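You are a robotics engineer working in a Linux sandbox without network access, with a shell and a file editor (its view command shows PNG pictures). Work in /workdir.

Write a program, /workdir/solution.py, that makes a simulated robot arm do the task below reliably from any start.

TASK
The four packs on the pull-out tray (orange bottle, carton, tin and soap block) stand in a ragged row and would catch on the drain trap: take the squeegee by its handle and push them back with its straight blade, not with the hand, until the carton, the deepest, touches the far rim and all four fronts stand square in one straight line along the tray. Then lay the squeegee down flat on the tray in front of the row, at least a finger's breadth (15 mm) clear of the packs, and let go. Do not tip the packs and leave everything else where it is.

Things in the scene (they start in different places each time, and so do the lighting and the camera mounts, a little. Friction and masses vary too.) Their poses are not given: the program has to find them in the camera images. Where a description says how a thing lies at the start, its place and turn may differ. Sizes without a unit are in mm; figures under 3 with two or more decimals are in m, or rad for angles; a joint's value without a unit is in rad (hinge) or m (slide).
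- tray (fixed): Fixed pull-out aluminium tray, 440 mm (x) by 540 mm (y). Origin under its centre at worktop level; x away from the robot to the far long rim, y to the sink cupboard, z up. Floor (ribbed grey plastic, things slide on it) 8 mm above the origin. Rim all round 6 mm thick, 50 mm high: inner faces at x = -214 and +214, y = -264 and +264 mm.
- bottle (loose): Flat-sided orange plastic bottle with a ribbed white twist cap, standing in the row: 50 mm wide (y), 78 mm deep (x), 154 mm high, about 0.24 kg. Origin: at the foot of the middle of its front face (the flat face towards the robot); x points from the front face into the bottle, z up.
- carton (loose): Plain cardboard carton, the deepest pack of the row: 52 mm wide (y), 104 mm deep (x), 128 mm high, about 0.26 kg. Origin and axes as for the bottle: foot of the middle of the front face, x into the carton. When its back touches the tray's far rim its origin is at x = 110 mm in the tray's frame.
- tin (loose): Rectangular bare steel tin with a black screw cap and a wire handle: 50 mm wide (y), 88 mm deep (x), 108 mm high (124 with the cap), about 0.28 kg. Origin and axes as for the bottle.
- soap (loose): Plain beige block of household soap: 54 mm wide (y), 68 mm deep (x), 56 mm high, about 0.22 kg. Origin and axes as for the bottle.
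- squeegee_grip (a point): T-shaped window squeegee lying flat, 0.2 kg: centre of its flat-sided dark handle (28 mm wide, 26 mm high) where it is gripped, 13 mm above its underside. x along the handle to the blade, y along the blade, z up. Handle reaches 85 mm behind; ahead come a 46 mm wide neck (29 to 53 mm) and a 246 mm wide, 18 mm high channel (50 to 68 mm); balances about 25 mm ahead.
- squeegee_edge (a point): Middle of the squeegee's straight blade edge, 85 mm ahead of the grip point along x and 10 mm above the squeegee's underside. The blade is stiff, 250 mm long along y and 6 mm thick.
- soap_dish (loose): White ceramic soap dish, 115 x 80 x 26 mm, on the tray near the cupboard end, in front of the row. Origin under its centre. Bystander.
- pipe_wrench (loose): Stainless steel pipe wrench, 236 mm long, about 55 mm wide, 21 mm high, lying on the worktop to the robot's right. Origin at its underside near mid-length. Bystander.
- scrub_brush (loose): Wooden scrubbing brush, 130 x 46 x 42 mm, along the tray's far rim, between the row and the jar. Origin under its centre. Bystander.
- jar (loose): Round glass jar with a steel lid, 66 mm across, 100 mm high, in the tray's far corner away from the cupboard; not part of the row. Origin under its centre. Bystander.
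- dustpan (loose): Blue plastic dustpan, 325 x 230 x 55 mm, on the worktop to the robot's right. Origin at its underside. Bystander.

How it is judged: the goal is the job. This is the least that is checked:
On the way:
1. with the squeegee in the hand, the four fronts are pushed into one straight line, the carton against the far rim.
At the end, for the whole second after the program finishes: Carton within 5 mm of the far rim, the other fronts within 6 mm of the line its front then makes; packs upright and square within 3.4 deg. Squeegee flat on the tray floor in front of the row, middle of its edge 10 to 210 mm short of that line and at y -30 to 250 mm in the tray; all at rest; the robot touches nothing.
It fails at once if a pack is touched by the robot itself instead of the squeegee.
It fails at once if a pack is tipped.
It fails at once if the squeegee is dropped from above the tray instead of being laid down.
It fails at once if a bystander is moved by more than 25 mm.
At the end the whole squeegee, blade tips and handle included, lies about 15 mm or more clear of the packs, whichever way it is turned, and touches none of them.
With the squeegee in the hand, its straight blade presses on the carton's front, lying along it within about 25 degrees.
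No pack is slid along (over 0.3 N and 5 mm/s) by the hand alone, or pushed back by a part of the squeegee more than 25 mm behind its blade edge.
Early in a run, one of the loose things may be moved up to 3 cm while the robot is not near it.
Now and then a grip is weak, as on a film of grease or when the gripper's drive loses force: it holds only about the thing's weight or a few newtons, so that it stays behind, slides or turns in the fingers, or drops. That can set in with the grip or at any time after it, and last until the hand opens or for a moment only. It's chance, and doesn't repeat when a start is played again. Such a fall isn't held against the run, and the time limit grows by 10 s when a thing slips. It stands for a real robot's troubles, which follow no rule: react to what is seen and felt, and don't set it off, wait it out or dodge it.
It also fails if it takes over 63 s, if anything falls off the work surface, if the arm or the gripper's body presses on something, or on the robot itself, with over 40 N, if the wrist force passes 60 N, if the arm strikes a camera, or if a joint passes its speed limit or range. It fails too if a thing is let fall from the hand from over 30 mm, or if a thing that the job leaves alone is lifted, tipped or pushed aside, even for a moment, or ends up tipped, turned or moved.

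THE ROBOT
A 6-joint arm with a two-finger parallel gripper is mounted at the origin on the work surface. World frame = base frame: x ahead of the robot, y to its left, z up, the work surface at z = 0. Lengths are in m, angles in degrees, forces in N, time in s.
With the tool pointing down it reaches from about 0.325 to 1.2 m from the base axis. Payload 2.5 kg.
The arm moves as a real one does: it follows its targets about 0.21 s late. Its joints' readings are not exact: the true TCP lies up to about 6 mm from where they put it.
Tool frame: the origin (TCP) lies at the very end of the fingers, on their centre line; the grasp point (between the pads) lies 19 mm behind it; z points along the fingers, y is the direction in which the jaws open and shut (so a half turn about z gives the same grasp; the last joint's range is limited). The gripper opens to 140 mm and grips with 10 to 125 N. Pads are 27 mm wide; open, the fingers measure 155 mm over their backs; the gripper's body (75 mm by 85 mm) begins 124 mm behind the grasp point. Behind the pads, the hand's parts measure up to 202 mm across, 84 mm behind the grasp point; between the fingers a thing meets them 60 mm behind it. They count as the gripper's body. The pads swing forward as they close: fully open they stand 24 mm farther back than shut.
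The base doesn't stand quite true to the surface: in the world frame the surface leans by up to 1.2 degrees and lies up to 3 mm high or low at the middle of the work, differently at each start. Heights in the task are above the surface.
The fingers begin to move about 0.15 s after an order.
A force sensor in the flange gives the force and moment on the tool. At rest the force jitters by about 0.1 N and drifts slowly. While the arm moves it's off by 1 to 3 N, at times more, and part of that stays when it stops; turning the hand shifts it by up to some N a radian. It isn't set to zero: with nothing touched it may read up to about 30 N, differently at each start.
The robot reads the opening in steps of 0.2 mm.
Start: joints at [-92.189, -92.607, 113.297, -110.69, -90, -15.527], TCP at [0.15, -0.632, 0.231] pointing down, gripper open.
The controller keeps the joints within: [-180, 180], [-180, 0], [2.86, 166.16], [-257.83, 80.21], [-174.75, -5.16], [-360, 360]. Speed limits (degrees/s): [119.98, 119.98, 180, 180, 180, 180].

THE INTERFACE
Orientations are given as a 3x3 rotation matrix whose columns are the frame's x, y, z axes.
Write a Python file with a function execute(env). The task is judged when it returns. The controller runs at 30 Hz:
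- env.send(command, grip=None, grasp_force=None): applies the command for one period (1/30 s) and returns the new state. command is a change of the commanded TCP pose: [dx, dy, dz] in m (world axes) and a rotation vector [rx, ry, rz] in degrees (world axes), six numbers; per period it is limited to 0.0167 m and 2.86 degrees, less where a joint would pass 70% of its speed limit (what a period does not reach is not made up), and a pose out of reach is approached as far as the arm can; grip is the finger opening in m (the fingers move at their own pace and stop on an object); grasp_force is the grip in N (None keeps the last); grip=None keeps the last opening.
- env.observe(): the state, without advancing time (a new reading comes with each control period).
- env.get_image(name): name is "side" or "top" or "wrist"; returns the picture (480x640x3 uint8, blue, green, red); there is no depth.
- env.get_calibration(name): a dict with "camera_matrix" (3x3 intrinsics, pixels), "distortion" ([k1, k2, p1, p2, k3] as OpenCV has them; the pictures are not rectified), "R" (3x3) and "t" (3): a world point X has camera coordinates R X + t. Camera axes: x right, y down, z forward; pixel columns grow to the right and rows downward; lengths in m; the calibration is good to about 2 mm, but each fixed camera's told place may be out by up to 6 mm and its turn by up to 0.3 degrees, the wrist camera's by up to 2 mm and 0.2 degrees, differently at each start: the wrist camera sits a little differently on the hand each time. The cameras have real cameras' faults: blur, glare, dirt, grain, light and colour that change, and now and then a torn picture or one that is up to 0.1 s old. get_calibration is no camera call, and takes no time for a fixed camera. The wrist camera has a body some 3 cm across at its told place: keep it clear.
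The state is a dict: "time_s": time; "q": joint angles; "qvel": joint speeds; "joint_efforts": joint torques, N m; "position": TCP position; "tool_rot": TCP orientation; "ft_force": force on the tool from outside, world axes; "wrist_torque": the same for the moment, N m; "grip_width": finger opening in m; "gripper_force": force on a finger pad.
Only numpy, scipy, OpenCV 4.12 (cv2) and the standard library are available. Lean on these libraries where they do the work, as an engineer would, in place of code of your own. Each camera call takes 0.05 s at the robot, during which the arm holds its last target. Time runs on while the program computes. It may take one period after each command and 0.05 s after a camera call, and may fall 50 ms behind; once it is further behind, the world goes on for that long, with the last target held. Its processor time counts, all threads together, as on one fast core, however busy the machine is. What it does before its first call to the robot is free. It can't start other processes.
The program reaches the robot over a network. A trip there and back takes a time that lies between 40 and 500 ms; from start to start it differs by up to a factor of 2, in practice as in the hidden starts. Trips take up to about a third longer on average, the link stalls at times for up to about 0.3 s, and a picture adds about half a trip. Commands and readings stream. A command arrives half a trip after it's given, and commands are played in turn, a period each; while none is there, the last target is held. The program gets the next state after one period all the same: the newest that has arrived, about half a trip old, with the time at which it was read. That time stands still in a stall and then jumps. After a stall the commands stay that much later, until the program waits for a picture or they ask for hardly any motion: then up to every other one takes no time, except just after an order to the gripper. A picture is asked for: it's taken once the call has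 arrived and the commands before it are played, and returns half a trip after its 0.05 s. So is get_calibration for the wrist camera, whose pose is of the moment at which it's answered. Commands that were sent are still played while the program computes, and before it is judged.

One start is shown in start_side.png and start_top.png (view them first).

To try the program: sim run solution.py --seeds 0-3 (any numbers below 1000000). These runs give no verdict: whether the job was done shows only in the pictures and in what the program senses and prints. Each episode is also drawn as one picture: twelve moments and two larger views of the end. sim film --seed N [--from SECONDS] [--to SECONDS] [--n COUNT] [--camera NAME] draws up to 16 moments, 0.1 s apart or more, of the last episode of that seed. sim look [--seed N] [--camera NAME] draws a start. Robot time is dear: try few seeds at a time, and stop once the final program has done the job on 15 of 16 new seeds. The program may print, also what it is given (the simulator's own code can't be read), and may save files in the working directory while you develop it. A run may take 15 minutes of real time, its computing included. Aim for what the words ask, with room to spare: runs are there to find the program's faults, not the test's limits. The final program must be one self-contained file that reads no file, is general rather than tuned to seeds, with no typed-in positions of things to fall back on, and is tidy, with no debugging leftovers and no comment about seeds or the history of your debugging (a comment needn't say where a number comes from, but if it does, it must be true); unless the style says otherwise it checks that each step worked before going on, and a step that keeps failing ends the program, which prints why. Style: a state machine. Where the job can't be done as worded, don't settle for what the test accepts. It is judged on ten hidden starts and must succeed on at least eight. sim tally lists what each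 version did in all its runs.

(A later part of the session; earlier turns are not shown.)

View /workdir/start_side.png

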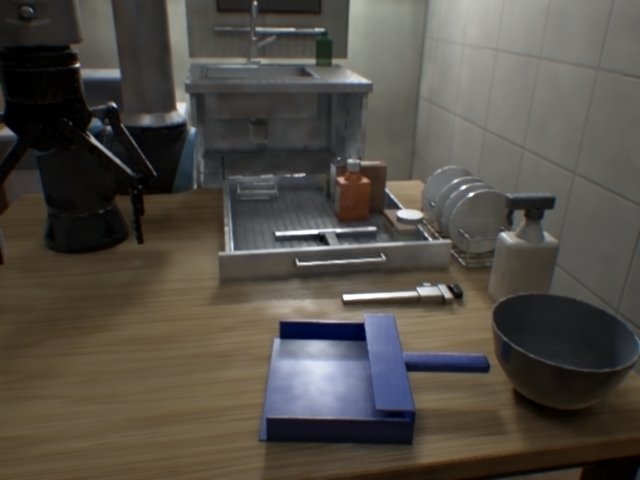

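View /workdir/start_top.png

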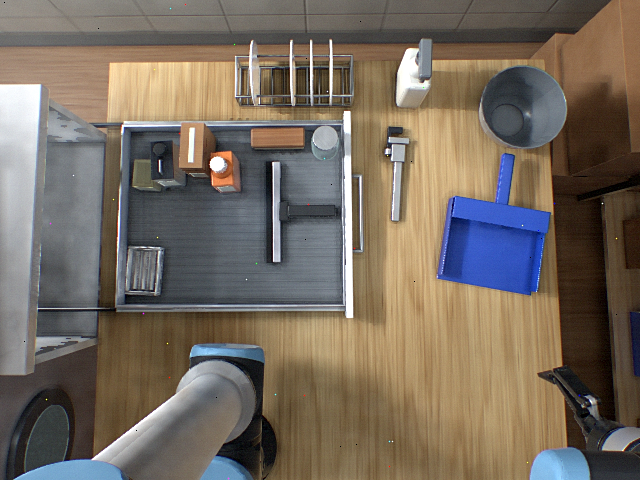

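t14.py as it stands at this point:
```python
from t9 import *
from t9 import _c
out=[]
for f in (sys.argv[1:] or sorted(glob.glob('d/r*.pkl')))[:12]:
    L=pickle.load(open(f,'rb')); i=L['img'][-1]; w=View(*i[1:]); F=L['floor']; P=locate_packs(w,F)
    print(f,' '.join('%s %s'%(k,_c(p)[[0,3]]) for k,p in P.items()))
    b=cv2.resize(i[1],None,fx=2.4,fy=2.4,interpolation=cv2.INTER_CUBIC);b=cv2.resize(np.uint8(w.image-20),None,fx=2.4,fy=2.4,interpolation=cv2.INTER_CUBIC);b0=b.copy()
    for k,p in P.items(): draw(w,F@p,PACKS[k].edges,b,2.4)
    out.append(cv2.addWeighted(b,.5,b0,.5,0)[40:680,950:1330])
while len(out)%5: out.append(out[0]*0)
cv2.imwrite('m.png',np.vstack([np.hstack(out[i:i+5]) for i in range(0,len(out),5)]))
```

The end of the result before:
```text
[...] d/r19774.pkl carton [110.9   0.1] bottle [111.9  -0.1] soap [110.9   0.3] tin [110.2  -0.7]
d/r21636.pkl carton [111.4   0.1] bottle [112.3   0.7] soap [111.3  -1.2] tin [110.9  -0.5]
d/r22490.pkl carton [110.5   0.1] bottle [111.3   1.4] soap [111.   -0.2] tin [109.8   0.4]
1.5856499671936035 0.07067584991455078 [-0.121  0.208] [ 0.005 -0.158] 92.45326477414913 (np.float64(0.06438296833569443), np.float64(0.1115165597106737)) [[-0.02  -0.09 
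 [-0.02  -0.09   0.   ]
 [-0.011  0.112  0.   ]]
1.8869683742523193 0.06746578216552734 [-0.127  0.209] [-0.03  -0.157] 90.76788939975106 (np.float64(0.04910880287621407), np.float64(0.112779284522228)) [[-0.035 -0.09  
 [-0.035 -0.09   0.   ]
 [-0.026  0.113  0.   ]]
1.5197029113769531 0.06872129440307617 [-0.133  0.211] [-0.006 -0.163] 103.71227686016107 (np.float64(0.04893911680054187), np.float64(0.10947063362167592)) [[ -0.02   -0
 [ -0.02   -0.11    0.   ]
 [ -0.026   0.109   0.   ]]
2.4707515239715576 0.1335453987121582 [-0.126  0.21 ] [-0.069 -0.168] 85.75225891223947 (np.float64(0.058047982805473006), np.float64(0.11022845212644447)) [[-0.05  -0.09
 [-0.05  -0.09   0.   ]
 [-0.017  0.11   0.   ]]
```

```bash
cd /workdir; sim run solution.py --seeds 100-107
```

```text
seed 100: ran (36.1 s, 1.4 s of it while the program computed)
  peaks (forces smoothed over 0.04 s; joint_speed as a share of its limit): {'wrist_N': 15.96, 'joint_speed': 0.48}
  printed:
    Fronts at 110.3 to 111.9 mm, square within 0.9 degrees, squeegee 38 mm clear.
    Done.
seed 101: ran (36.58 s, 2.02 s of it while the program computed)
  peaks (forces smoothed over 0.04 s; joint_speed as a share of its limit): {'wrist_N': 16.51, 'joint_speed': 0.47}
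  printed:
    Fronts at 109.7 to 110.7 mm, square within 2.4 degrees, squeegee 38 mm clear.
    Done.
seed 102: ran (42.83 s, 1.54 s of it while the program computed)
  peaks (forces smoothed over 0.04 s; joint_speed as a share of its limit): {'wrist_N': 20.46, 'joint_speed': 0.49}
  printed:
    10.8 s, lift: the squeegee moved in the fingers
    Fronts at 109.9 to 111.2 mm, square within 1.0 degrees, squeegee 39 mm clear.
    Done.
seed 103: ran (35.88 s, 1.97 s of it while the program computed)
  peaks (forces smoothed over 0.04 s; joint_speed as a share of its limit): {'wrist_N': 13.78, 'joint_speed': 0.47}
  printed:
    Fronts at 110.2 to 112.2 mm, square within 0.8 degrees, squeegee 38 mm clear.
    Done.
seed 104: ran (37.98 s, 1.82 s of it while the program computed)
  peaks (forces smoothed over 0.04 s; joint_speed as a share of its limit): {'wrist_N': 20.58, 'joint_speed': 0.47}
  printed:
    Fronts at 109.6 to 110.9 mm, square within 0.9 degrees, squeegee 37 mm clear.
    Done.
seed 105: ran (37.67 s, 1.65 s of it while the program computed)
  peaks (forces smoothed over 0.04 s; joint_speed as a share of its limit): {'wrist_N': 12.79, 'joint_speed': 0.48}
  printed:
    Fronts at 109.8 to 112.0 mm, square within 2.3 degrees, squeegee 38 mm clear.
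    Done.
seed 106: ran (38.16 s, 2.18 s of it while the program computed)
  peaks (forces smoothed over 0.04 s; joint_speed as a share of its limit): {'wrist_N': 20.24, 'joint_speed': 0.47}
  printed:
    Fronts at 110.7 to 112.1 mm, square within 0.2 degrees, squeegee 41 mm clear.
    Done.
seed 107: ran (35.91 s, 1.18 s of it while the program computed)
  peaks (forces smoothed over 0.04 s; joint_speed as a share of its limit): {'wrist_N': 17.41, 'joint_speed': 0.47}
  printed:
    Fronts at 109.7 to 110.1 mm, square within 0.8 degrees, squeegee 40 mm clear.
    Done.
seed 100 drawn, picture: /workdir/pics/film_37_100.png
seed 101 drawn, picture: /workdir/pics/film_37_101.png
seed 102 drawn, picture: /workdir/pics/film_37_102.png
seed 103 drawn, picture: /workdir/pics/film_37_103.png
seed 104 drawn, picture: /workdir/pics/film_37_104.png
seed 105 drawn, picture: /workdir/pics/film_37_105.png
seed 106 drawn, picture: /workdir/pics/film_37_106.png
seed 107 drawn, picture: /workdir/pics/film_37_107.png
8 run
```

View /workdir/pics/film_37_101.png

```bash
cd /workdir; sim film --seed 101 --from 17 --to 32 --n 12 --camera wrist; sim film --seed 105 --from 17 --to 32 --n 12 --camera wrist
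```

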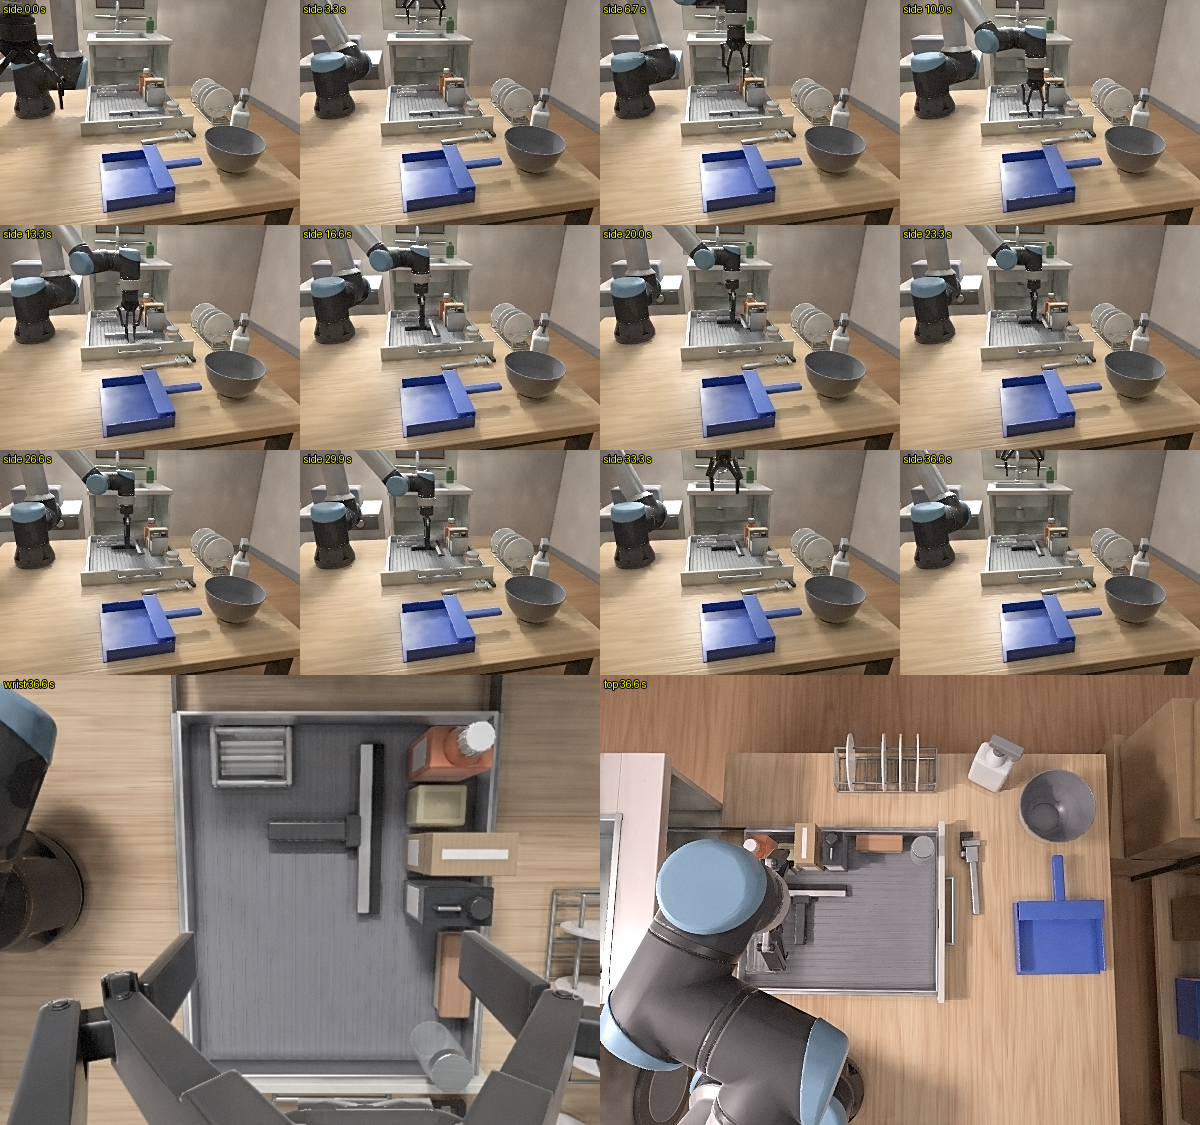

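```text
picture: /workdir/pics/part_0_101.png
picture: /workdir/pics/part_1_105.png
```

View /workdir/pics/part_0_101.png

View /workdir/pics/part_1_105.png

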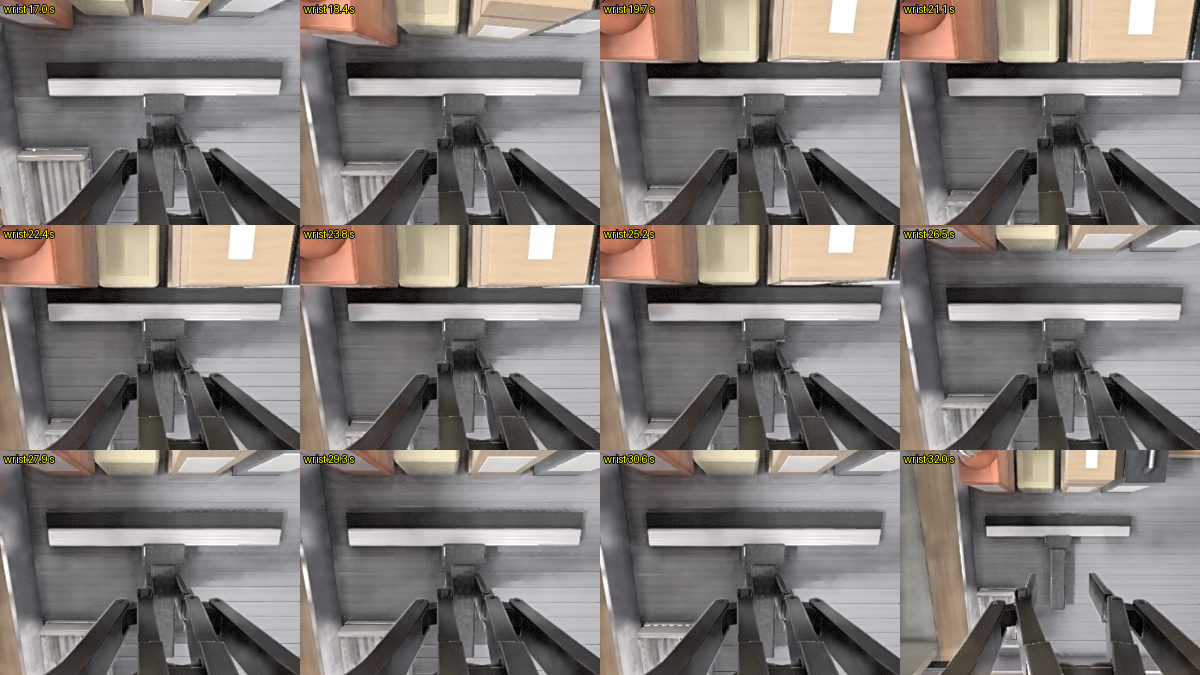

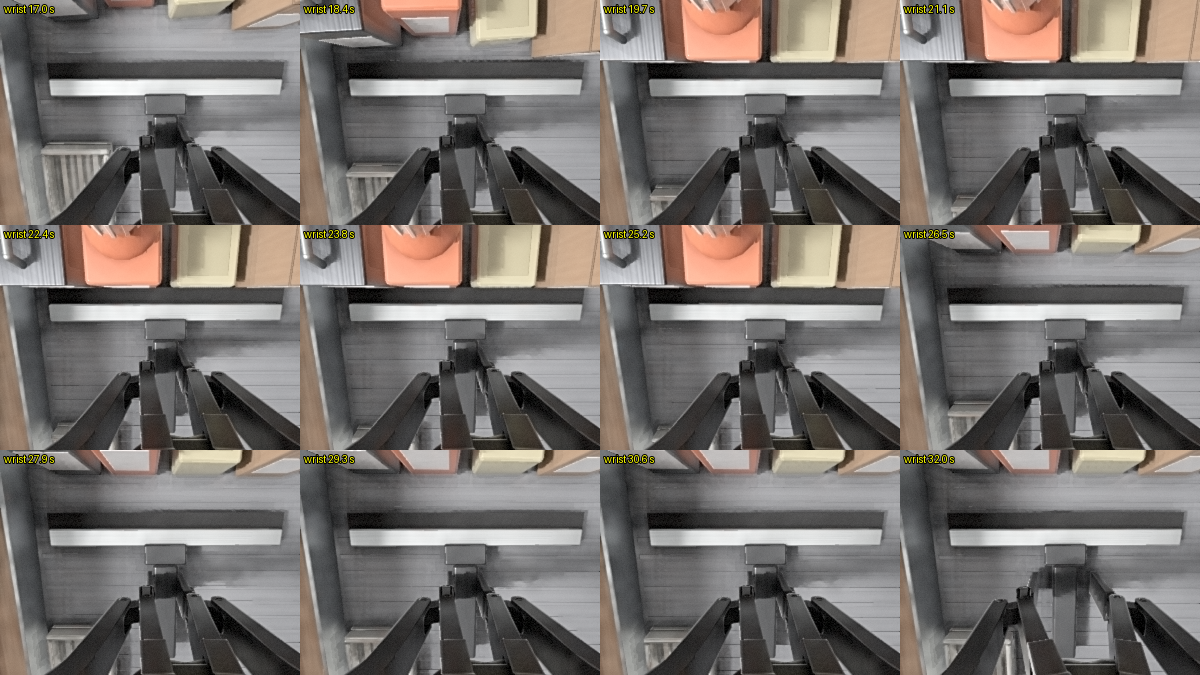

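```bash
cd /workdir; python3 mkdev.py; sim run dev.py --seeds 101,105 > o.txt; grep -E "seed|log|carton|Fronts" o.txt; python3 t14.py $(grep -oP 'log \K\d+' o.txt | sed 's/.*/d\/r&.pkl/'); python3 -c "
import cv2;m=cv2.imread('m.png')[:,:760];cv2.imwrite('m.png',cv2.resize(m,None,fx=1.8,fy=1.8,interpolation=cv2.INTER_CUBIC))"
```

View /workdir/m.png

```text
seed 101: ran (36.02 s, 1.38 s of it while the program computed)
    log 18979
            carton [86.6 77.3 -4.7] bottle [ 79.4 207.6  -2.5] soap [ 91.1 143.1  -1.5] tin [89.2  8.8 -1.1]
    Fronts at 109.7 to 110.5 mm, square within 1.9 degrees, squeegee 38 mm clear.
            carton [110.2  78.2  -0.1] bottle [110.4 210.   -1.9] soap [110.5 144.2  -1.2] tin [109.7   9.5   0.2]
seed 105: ran (36.99 s, 1.01 s of it while the program computed)
    log 18398
            carton [61.7  7.4  2.1] bottle [ 85.  146.2   0.7] soap [72.7 78.   3.5] tin [ 71.7 208.9   1.5]
    Fronts at 109.8 to 112.0 mm, square within 2.1 degrees, squeegee 38 mm clear.
            carton [110.3   7.8   0. ] bottle [112.  146.8  -0.9] soap [109.8  78.2  -0.9] tin [112.  209.4  -2.1]
seed 101 drawn, picture: /workdir/pics/film_39_101.png
seed 105 drawn, picture: /workdir/pics/film_39_105.png
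d/r18979.pkl carton [110.2  -0.1] bottle [110.4  -1.9] soap [110.5  -1.2] tin [109.7   0.2]
d/r18398.pkl carton [110.3   0. ] bottle [112.   -0.9] soap [109.8  -0.9] tin [112.   -2.1]
```

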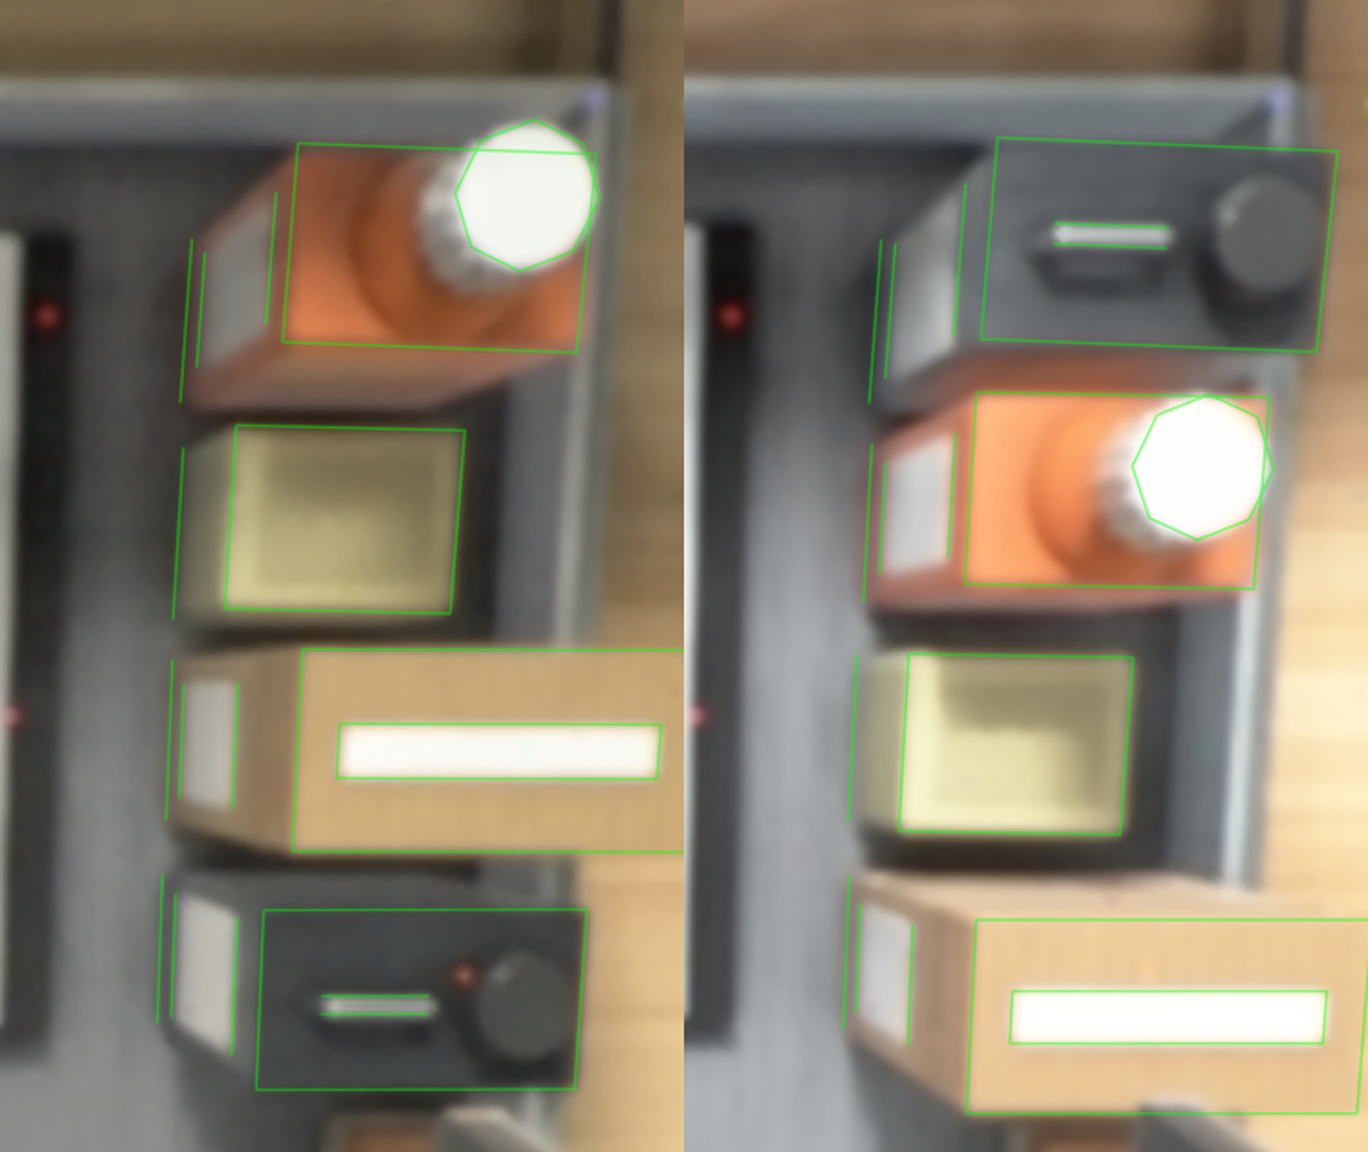

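```bash
cd /workdir; sim run solution.py --seeds 108-115; sed -n 1,50p solution.py; awk 'length>120' solution.py; wc -l solution.py
```

```text
seed 108: ran (33.93 s, 1.23 s of it while the program computed)
  peaks (forces smoothed over 0.04 s; joint_speed as a share of its limit): {'wrist_N': 20.53, 'joint_speed': 0.47}
  printed:
    Fronts at 109.0 to 111.2 mm, square within 2.2 degrees, squeegee 37 mm clear.
    Done.
seed 109: ran (36.36 s, 1.98 s of it while the program computed)
  peaks (forces smoothed over 0.04 s; joint_speed as a share of its limit): {'wrist_N': 16.89, 'joint_speed': 0.47}
  printed:
    Fronts at 110.8 to 112.0 mm, square within 0.9 degrees, squeegee 37 mm clear.
    Done.
seed 110: ran (45.84 s, 1.53 s of it while the program computed)
  peaks (forces smoothed over 0.04 s; joint_speed as a share of its limit): {'wrist_N': 18.04, 'joint_speed': 0.46}
  printed:
    15.2 s, carry: the squeegee moved in the fingers
    Fronts at 109.4 to 110.5 mm, square within 2.4 degrees, squeegee 38 mm clear.
    Done.
seed 111: ran (36.91 s, 2.34 s of it while the program computed)
  peaks (forces smoothed over 0.04 s; joint_speed as a share of its limit): {'wrist_N': 14.66, 'joint_speed': 0.46}
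  printed:
    Fronts at 110.1 to 111.7 mm, square within 0.6 degrees, squeegee 39 mm clear.
    Done.
seed 112: ran (37.77 s, 1.82 s of it while the program computed)
  peaks (forces smoothed over 0.04 s; joint_speed as a share of its limit): {'wrist_N': 15.06, 'joint_speed': 0.46}
  printed:
    Fronts at 109.4 to 110.7 mm, square within 0.9 degrees, squeegee 39 mm clear.
    Done.
seed 113: ran (36.75 s, 1.41 s of it while the program computed)
  peaks (forces smoothed over 0.04 s; joint_speed as a share of its limit): {'wrist_N': 18.53, 'joint_speed': 0.49}
  printed:
    Fronts at 110.6 to 112.5 mm, square within 1.4 degrees, squeegee 41 mm clear.
    Done.
seed 114: ran (37.64 s, 1.38 s of it while the program computed)
  peaks (forces smoothed over 0.04 s; joint_speed as a share of its limit): {'wrist_N': 20.9, 'joint_speed': 0.48}
  printed:
    Fronts at 110.2 to 111.5 mm, square within 0.6 degrees, squeegee 40 mm clear.
    Done.
seed 115: ran (37.22 s, 1.62 s of it while the program computed)
  peaks (forces smoothed over 0.04 s; joint_speed as a share of its limit): {'wrist_N': 22.63, 'joint_speed': 0.47}
  printed:
    Fronts at 110.0 to 111.4 mm, square within 2.4 degrees, squeegee 41 mm clear.
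    Done.
seed 108 drawn, picture: /workdir/pics/film_47_108.png
seed 109 drawn, picture: /workdir/pics/film_47_109.png
seed 110 drawn, picture: /workdir/pics/film_47_110.png
seed 111 drawn, picture: /workdir/pics/film_47_111.png
seed 112 drawn, picture: /workdir/pics/film_47_112.png
seed 113 drawn, picture: /workdir/pics/film_47_113.png
seed 114 drawn, picture: /workdir/pics/film_47_114.png
seed 115 drawn, picture: /workdir/pics/film_47_115.png
8 run
"""Square a row of four packs against a tray's far rim with a squeegee, then lay the squeegee down.

The top camera finds the tray; the wrist camera then measures the tray, the packs, the soap dish and
the squeegee by fitting edge models. The squeegee is carried just above the floor, the last
millimetres of the push and of the laying down are made by feel, and a last look checks the result.

Poses are 4x4 transforms. The "hand" frame is the tool frame turned so that z is up. The "floor" frame
is the tray's frame raised to its floor. The squeegee's frame lies on its underside, below the grip point.
"""
import itertools
from collections import Counter, namedtuple

import cv2
import numpy as np
from numpy.linalg import inv, norm
from scipy.optimize import least_squares
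from scipy.spatial.transform import Rotation

MM = 1e-3
RATE = 30
TIME_LIMIT = 63.0
SLIP_EXTRA_TIME = 10.0

FLOOR_HEIGHT = 8 * MM
TRAY_HALF = np.array([214, 264]) * MM
ROW_LINE = 110 * MM             # the fronts, once the carton touches the far rim
FAR_STRIP = 70 * MM             # along the far rim, left to the brush and the jar
BLADE_AHEAD = 85 * MM
BLADE_HALF = 125 * MM
PIVOT_AHEAD = 46 * MM           # centre of the smallest circle round the squeegee

OPEN_WIDE = 140 * MM
OPEN_ON_HANDLE = 60 * MM
HANDLE_READING = (21 * MM, 30 * MM)
GRIP_FORCE = 80.0
GRIP_AHEAD = 5 * MM             # of the grip point, towards the balance point
TIP_HEIGHT = 5.5 * MM           # of the finger tips above the floor when gripping
HOVER_HEIGHT = 65 * MM
SAFE_HEIGHT = 190 * MM          # finger tips clear the tallest pack
CARRY_HEIGHT = 8 * MM
FEEL_DISTANCE = 9 * MM          # the end of the push, made by feel
CREEP_SPEED = 3.5 * MM
LAY_GAP = 40 * MM               # from the row to the blade of the laid squeegee
MIN_REACH = 0.335
MAX_TRIES = 3
MAX_SLIPS = 5


class StepFailed(Exception):
    """A step did not work; the state machine decides whether to try again."""
787 solution.py
```

```bash
cd /workdir; python3 -c "
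import cv2,numpy as np
im=[cv2.imread(f'pics/film_{37 if s<108 else 47}_{s}.png')[675:,150:540] for s in range(100,116)]
cv2.imwrite('m.png',np.vstack([np.hstack(im[i:i+4]) for i in range(0,16,4)]))"; sim tally; sim film --seed 110 --from 10.5 --to 22 --n 12 --camera wrist
```

View /workdir/m.png

```text
version 1, probe.py: 1 runs, on seeds 1; peak wrist force 0 N, highest fall 0 mm, largest shift of a thing to be left alone 0 mm
version 2, probe.py: 5 runs, on seeds 1-5; peak wrist force 1 N, highest fall 0 mm, largest shift of a thing to be left alone 0 mm
version 3, probe.py: 4 runs, on seeds 6-9; peak wrist force 62 N, highest fall 0 mm, largest shift of a thing to be left alone 0 mm
version 4, probe.py: 4 runs, on seeds 6-9; peak wrist force 29 N, highest fall 0 mm, largest shift of a thing to be left alone 0 mm
version 5, dev.py: 3 runs, on seeds 10-12; peak wrist force 19 N, highest fall 0 mm, largest shift of a thing to be left alone 0 mm
version 6, dev.py: 2 runs, on seeds 10-11; peak wrist force 18 N, highest fall 0 mm, largest shift of a thing to be left alone 0 mm
version 7, dev.py: 6 runs, on seeds 13-18; peak wrist force 37 N, highest fall 0 mm, largest shift of a thing to be left alone 0 mm
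version 8, inj.py: 4 runs, on seeds 13-16; peak wrist force 19 N, highest fall 4 mm, largest shift of a thing to be left alone 0 mm
version 9, solution.py as it stands: 16 runs, on seeds 100-115; peak wrist force 23 N, highest fall 1 mm, largest shift of a thing to be left alone 0 mm
version 10, dev.py: 2 runs, on seeds 101,105; peak wrist force 17 N, highest fall 0 mm, largest shift of a thing to be left alone 0 mm
picture: /workdir/pics/part_2_110.png
```

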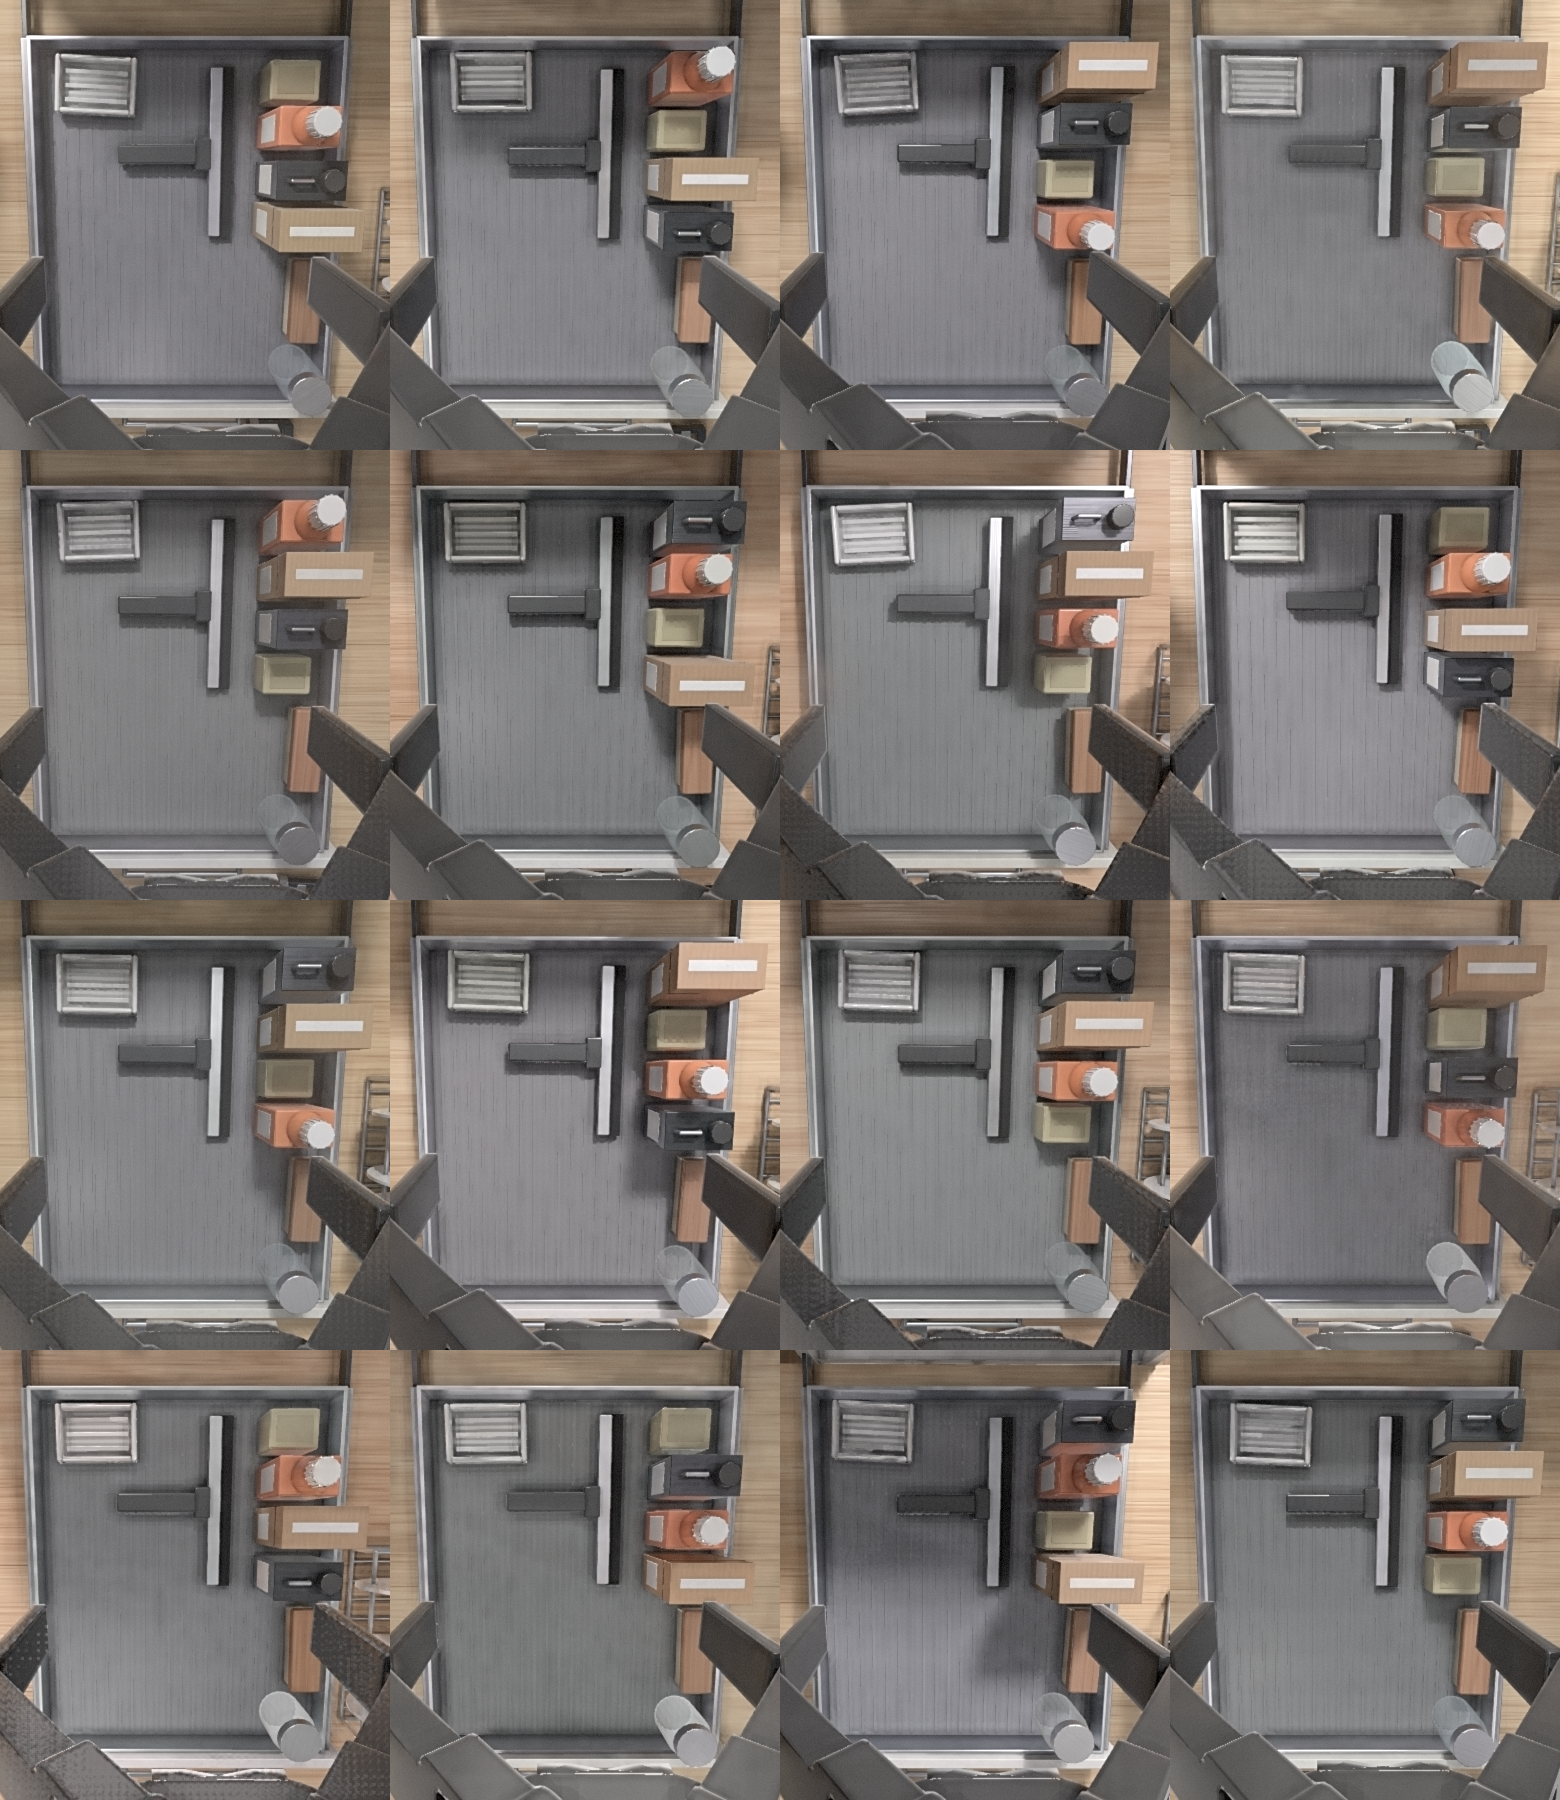

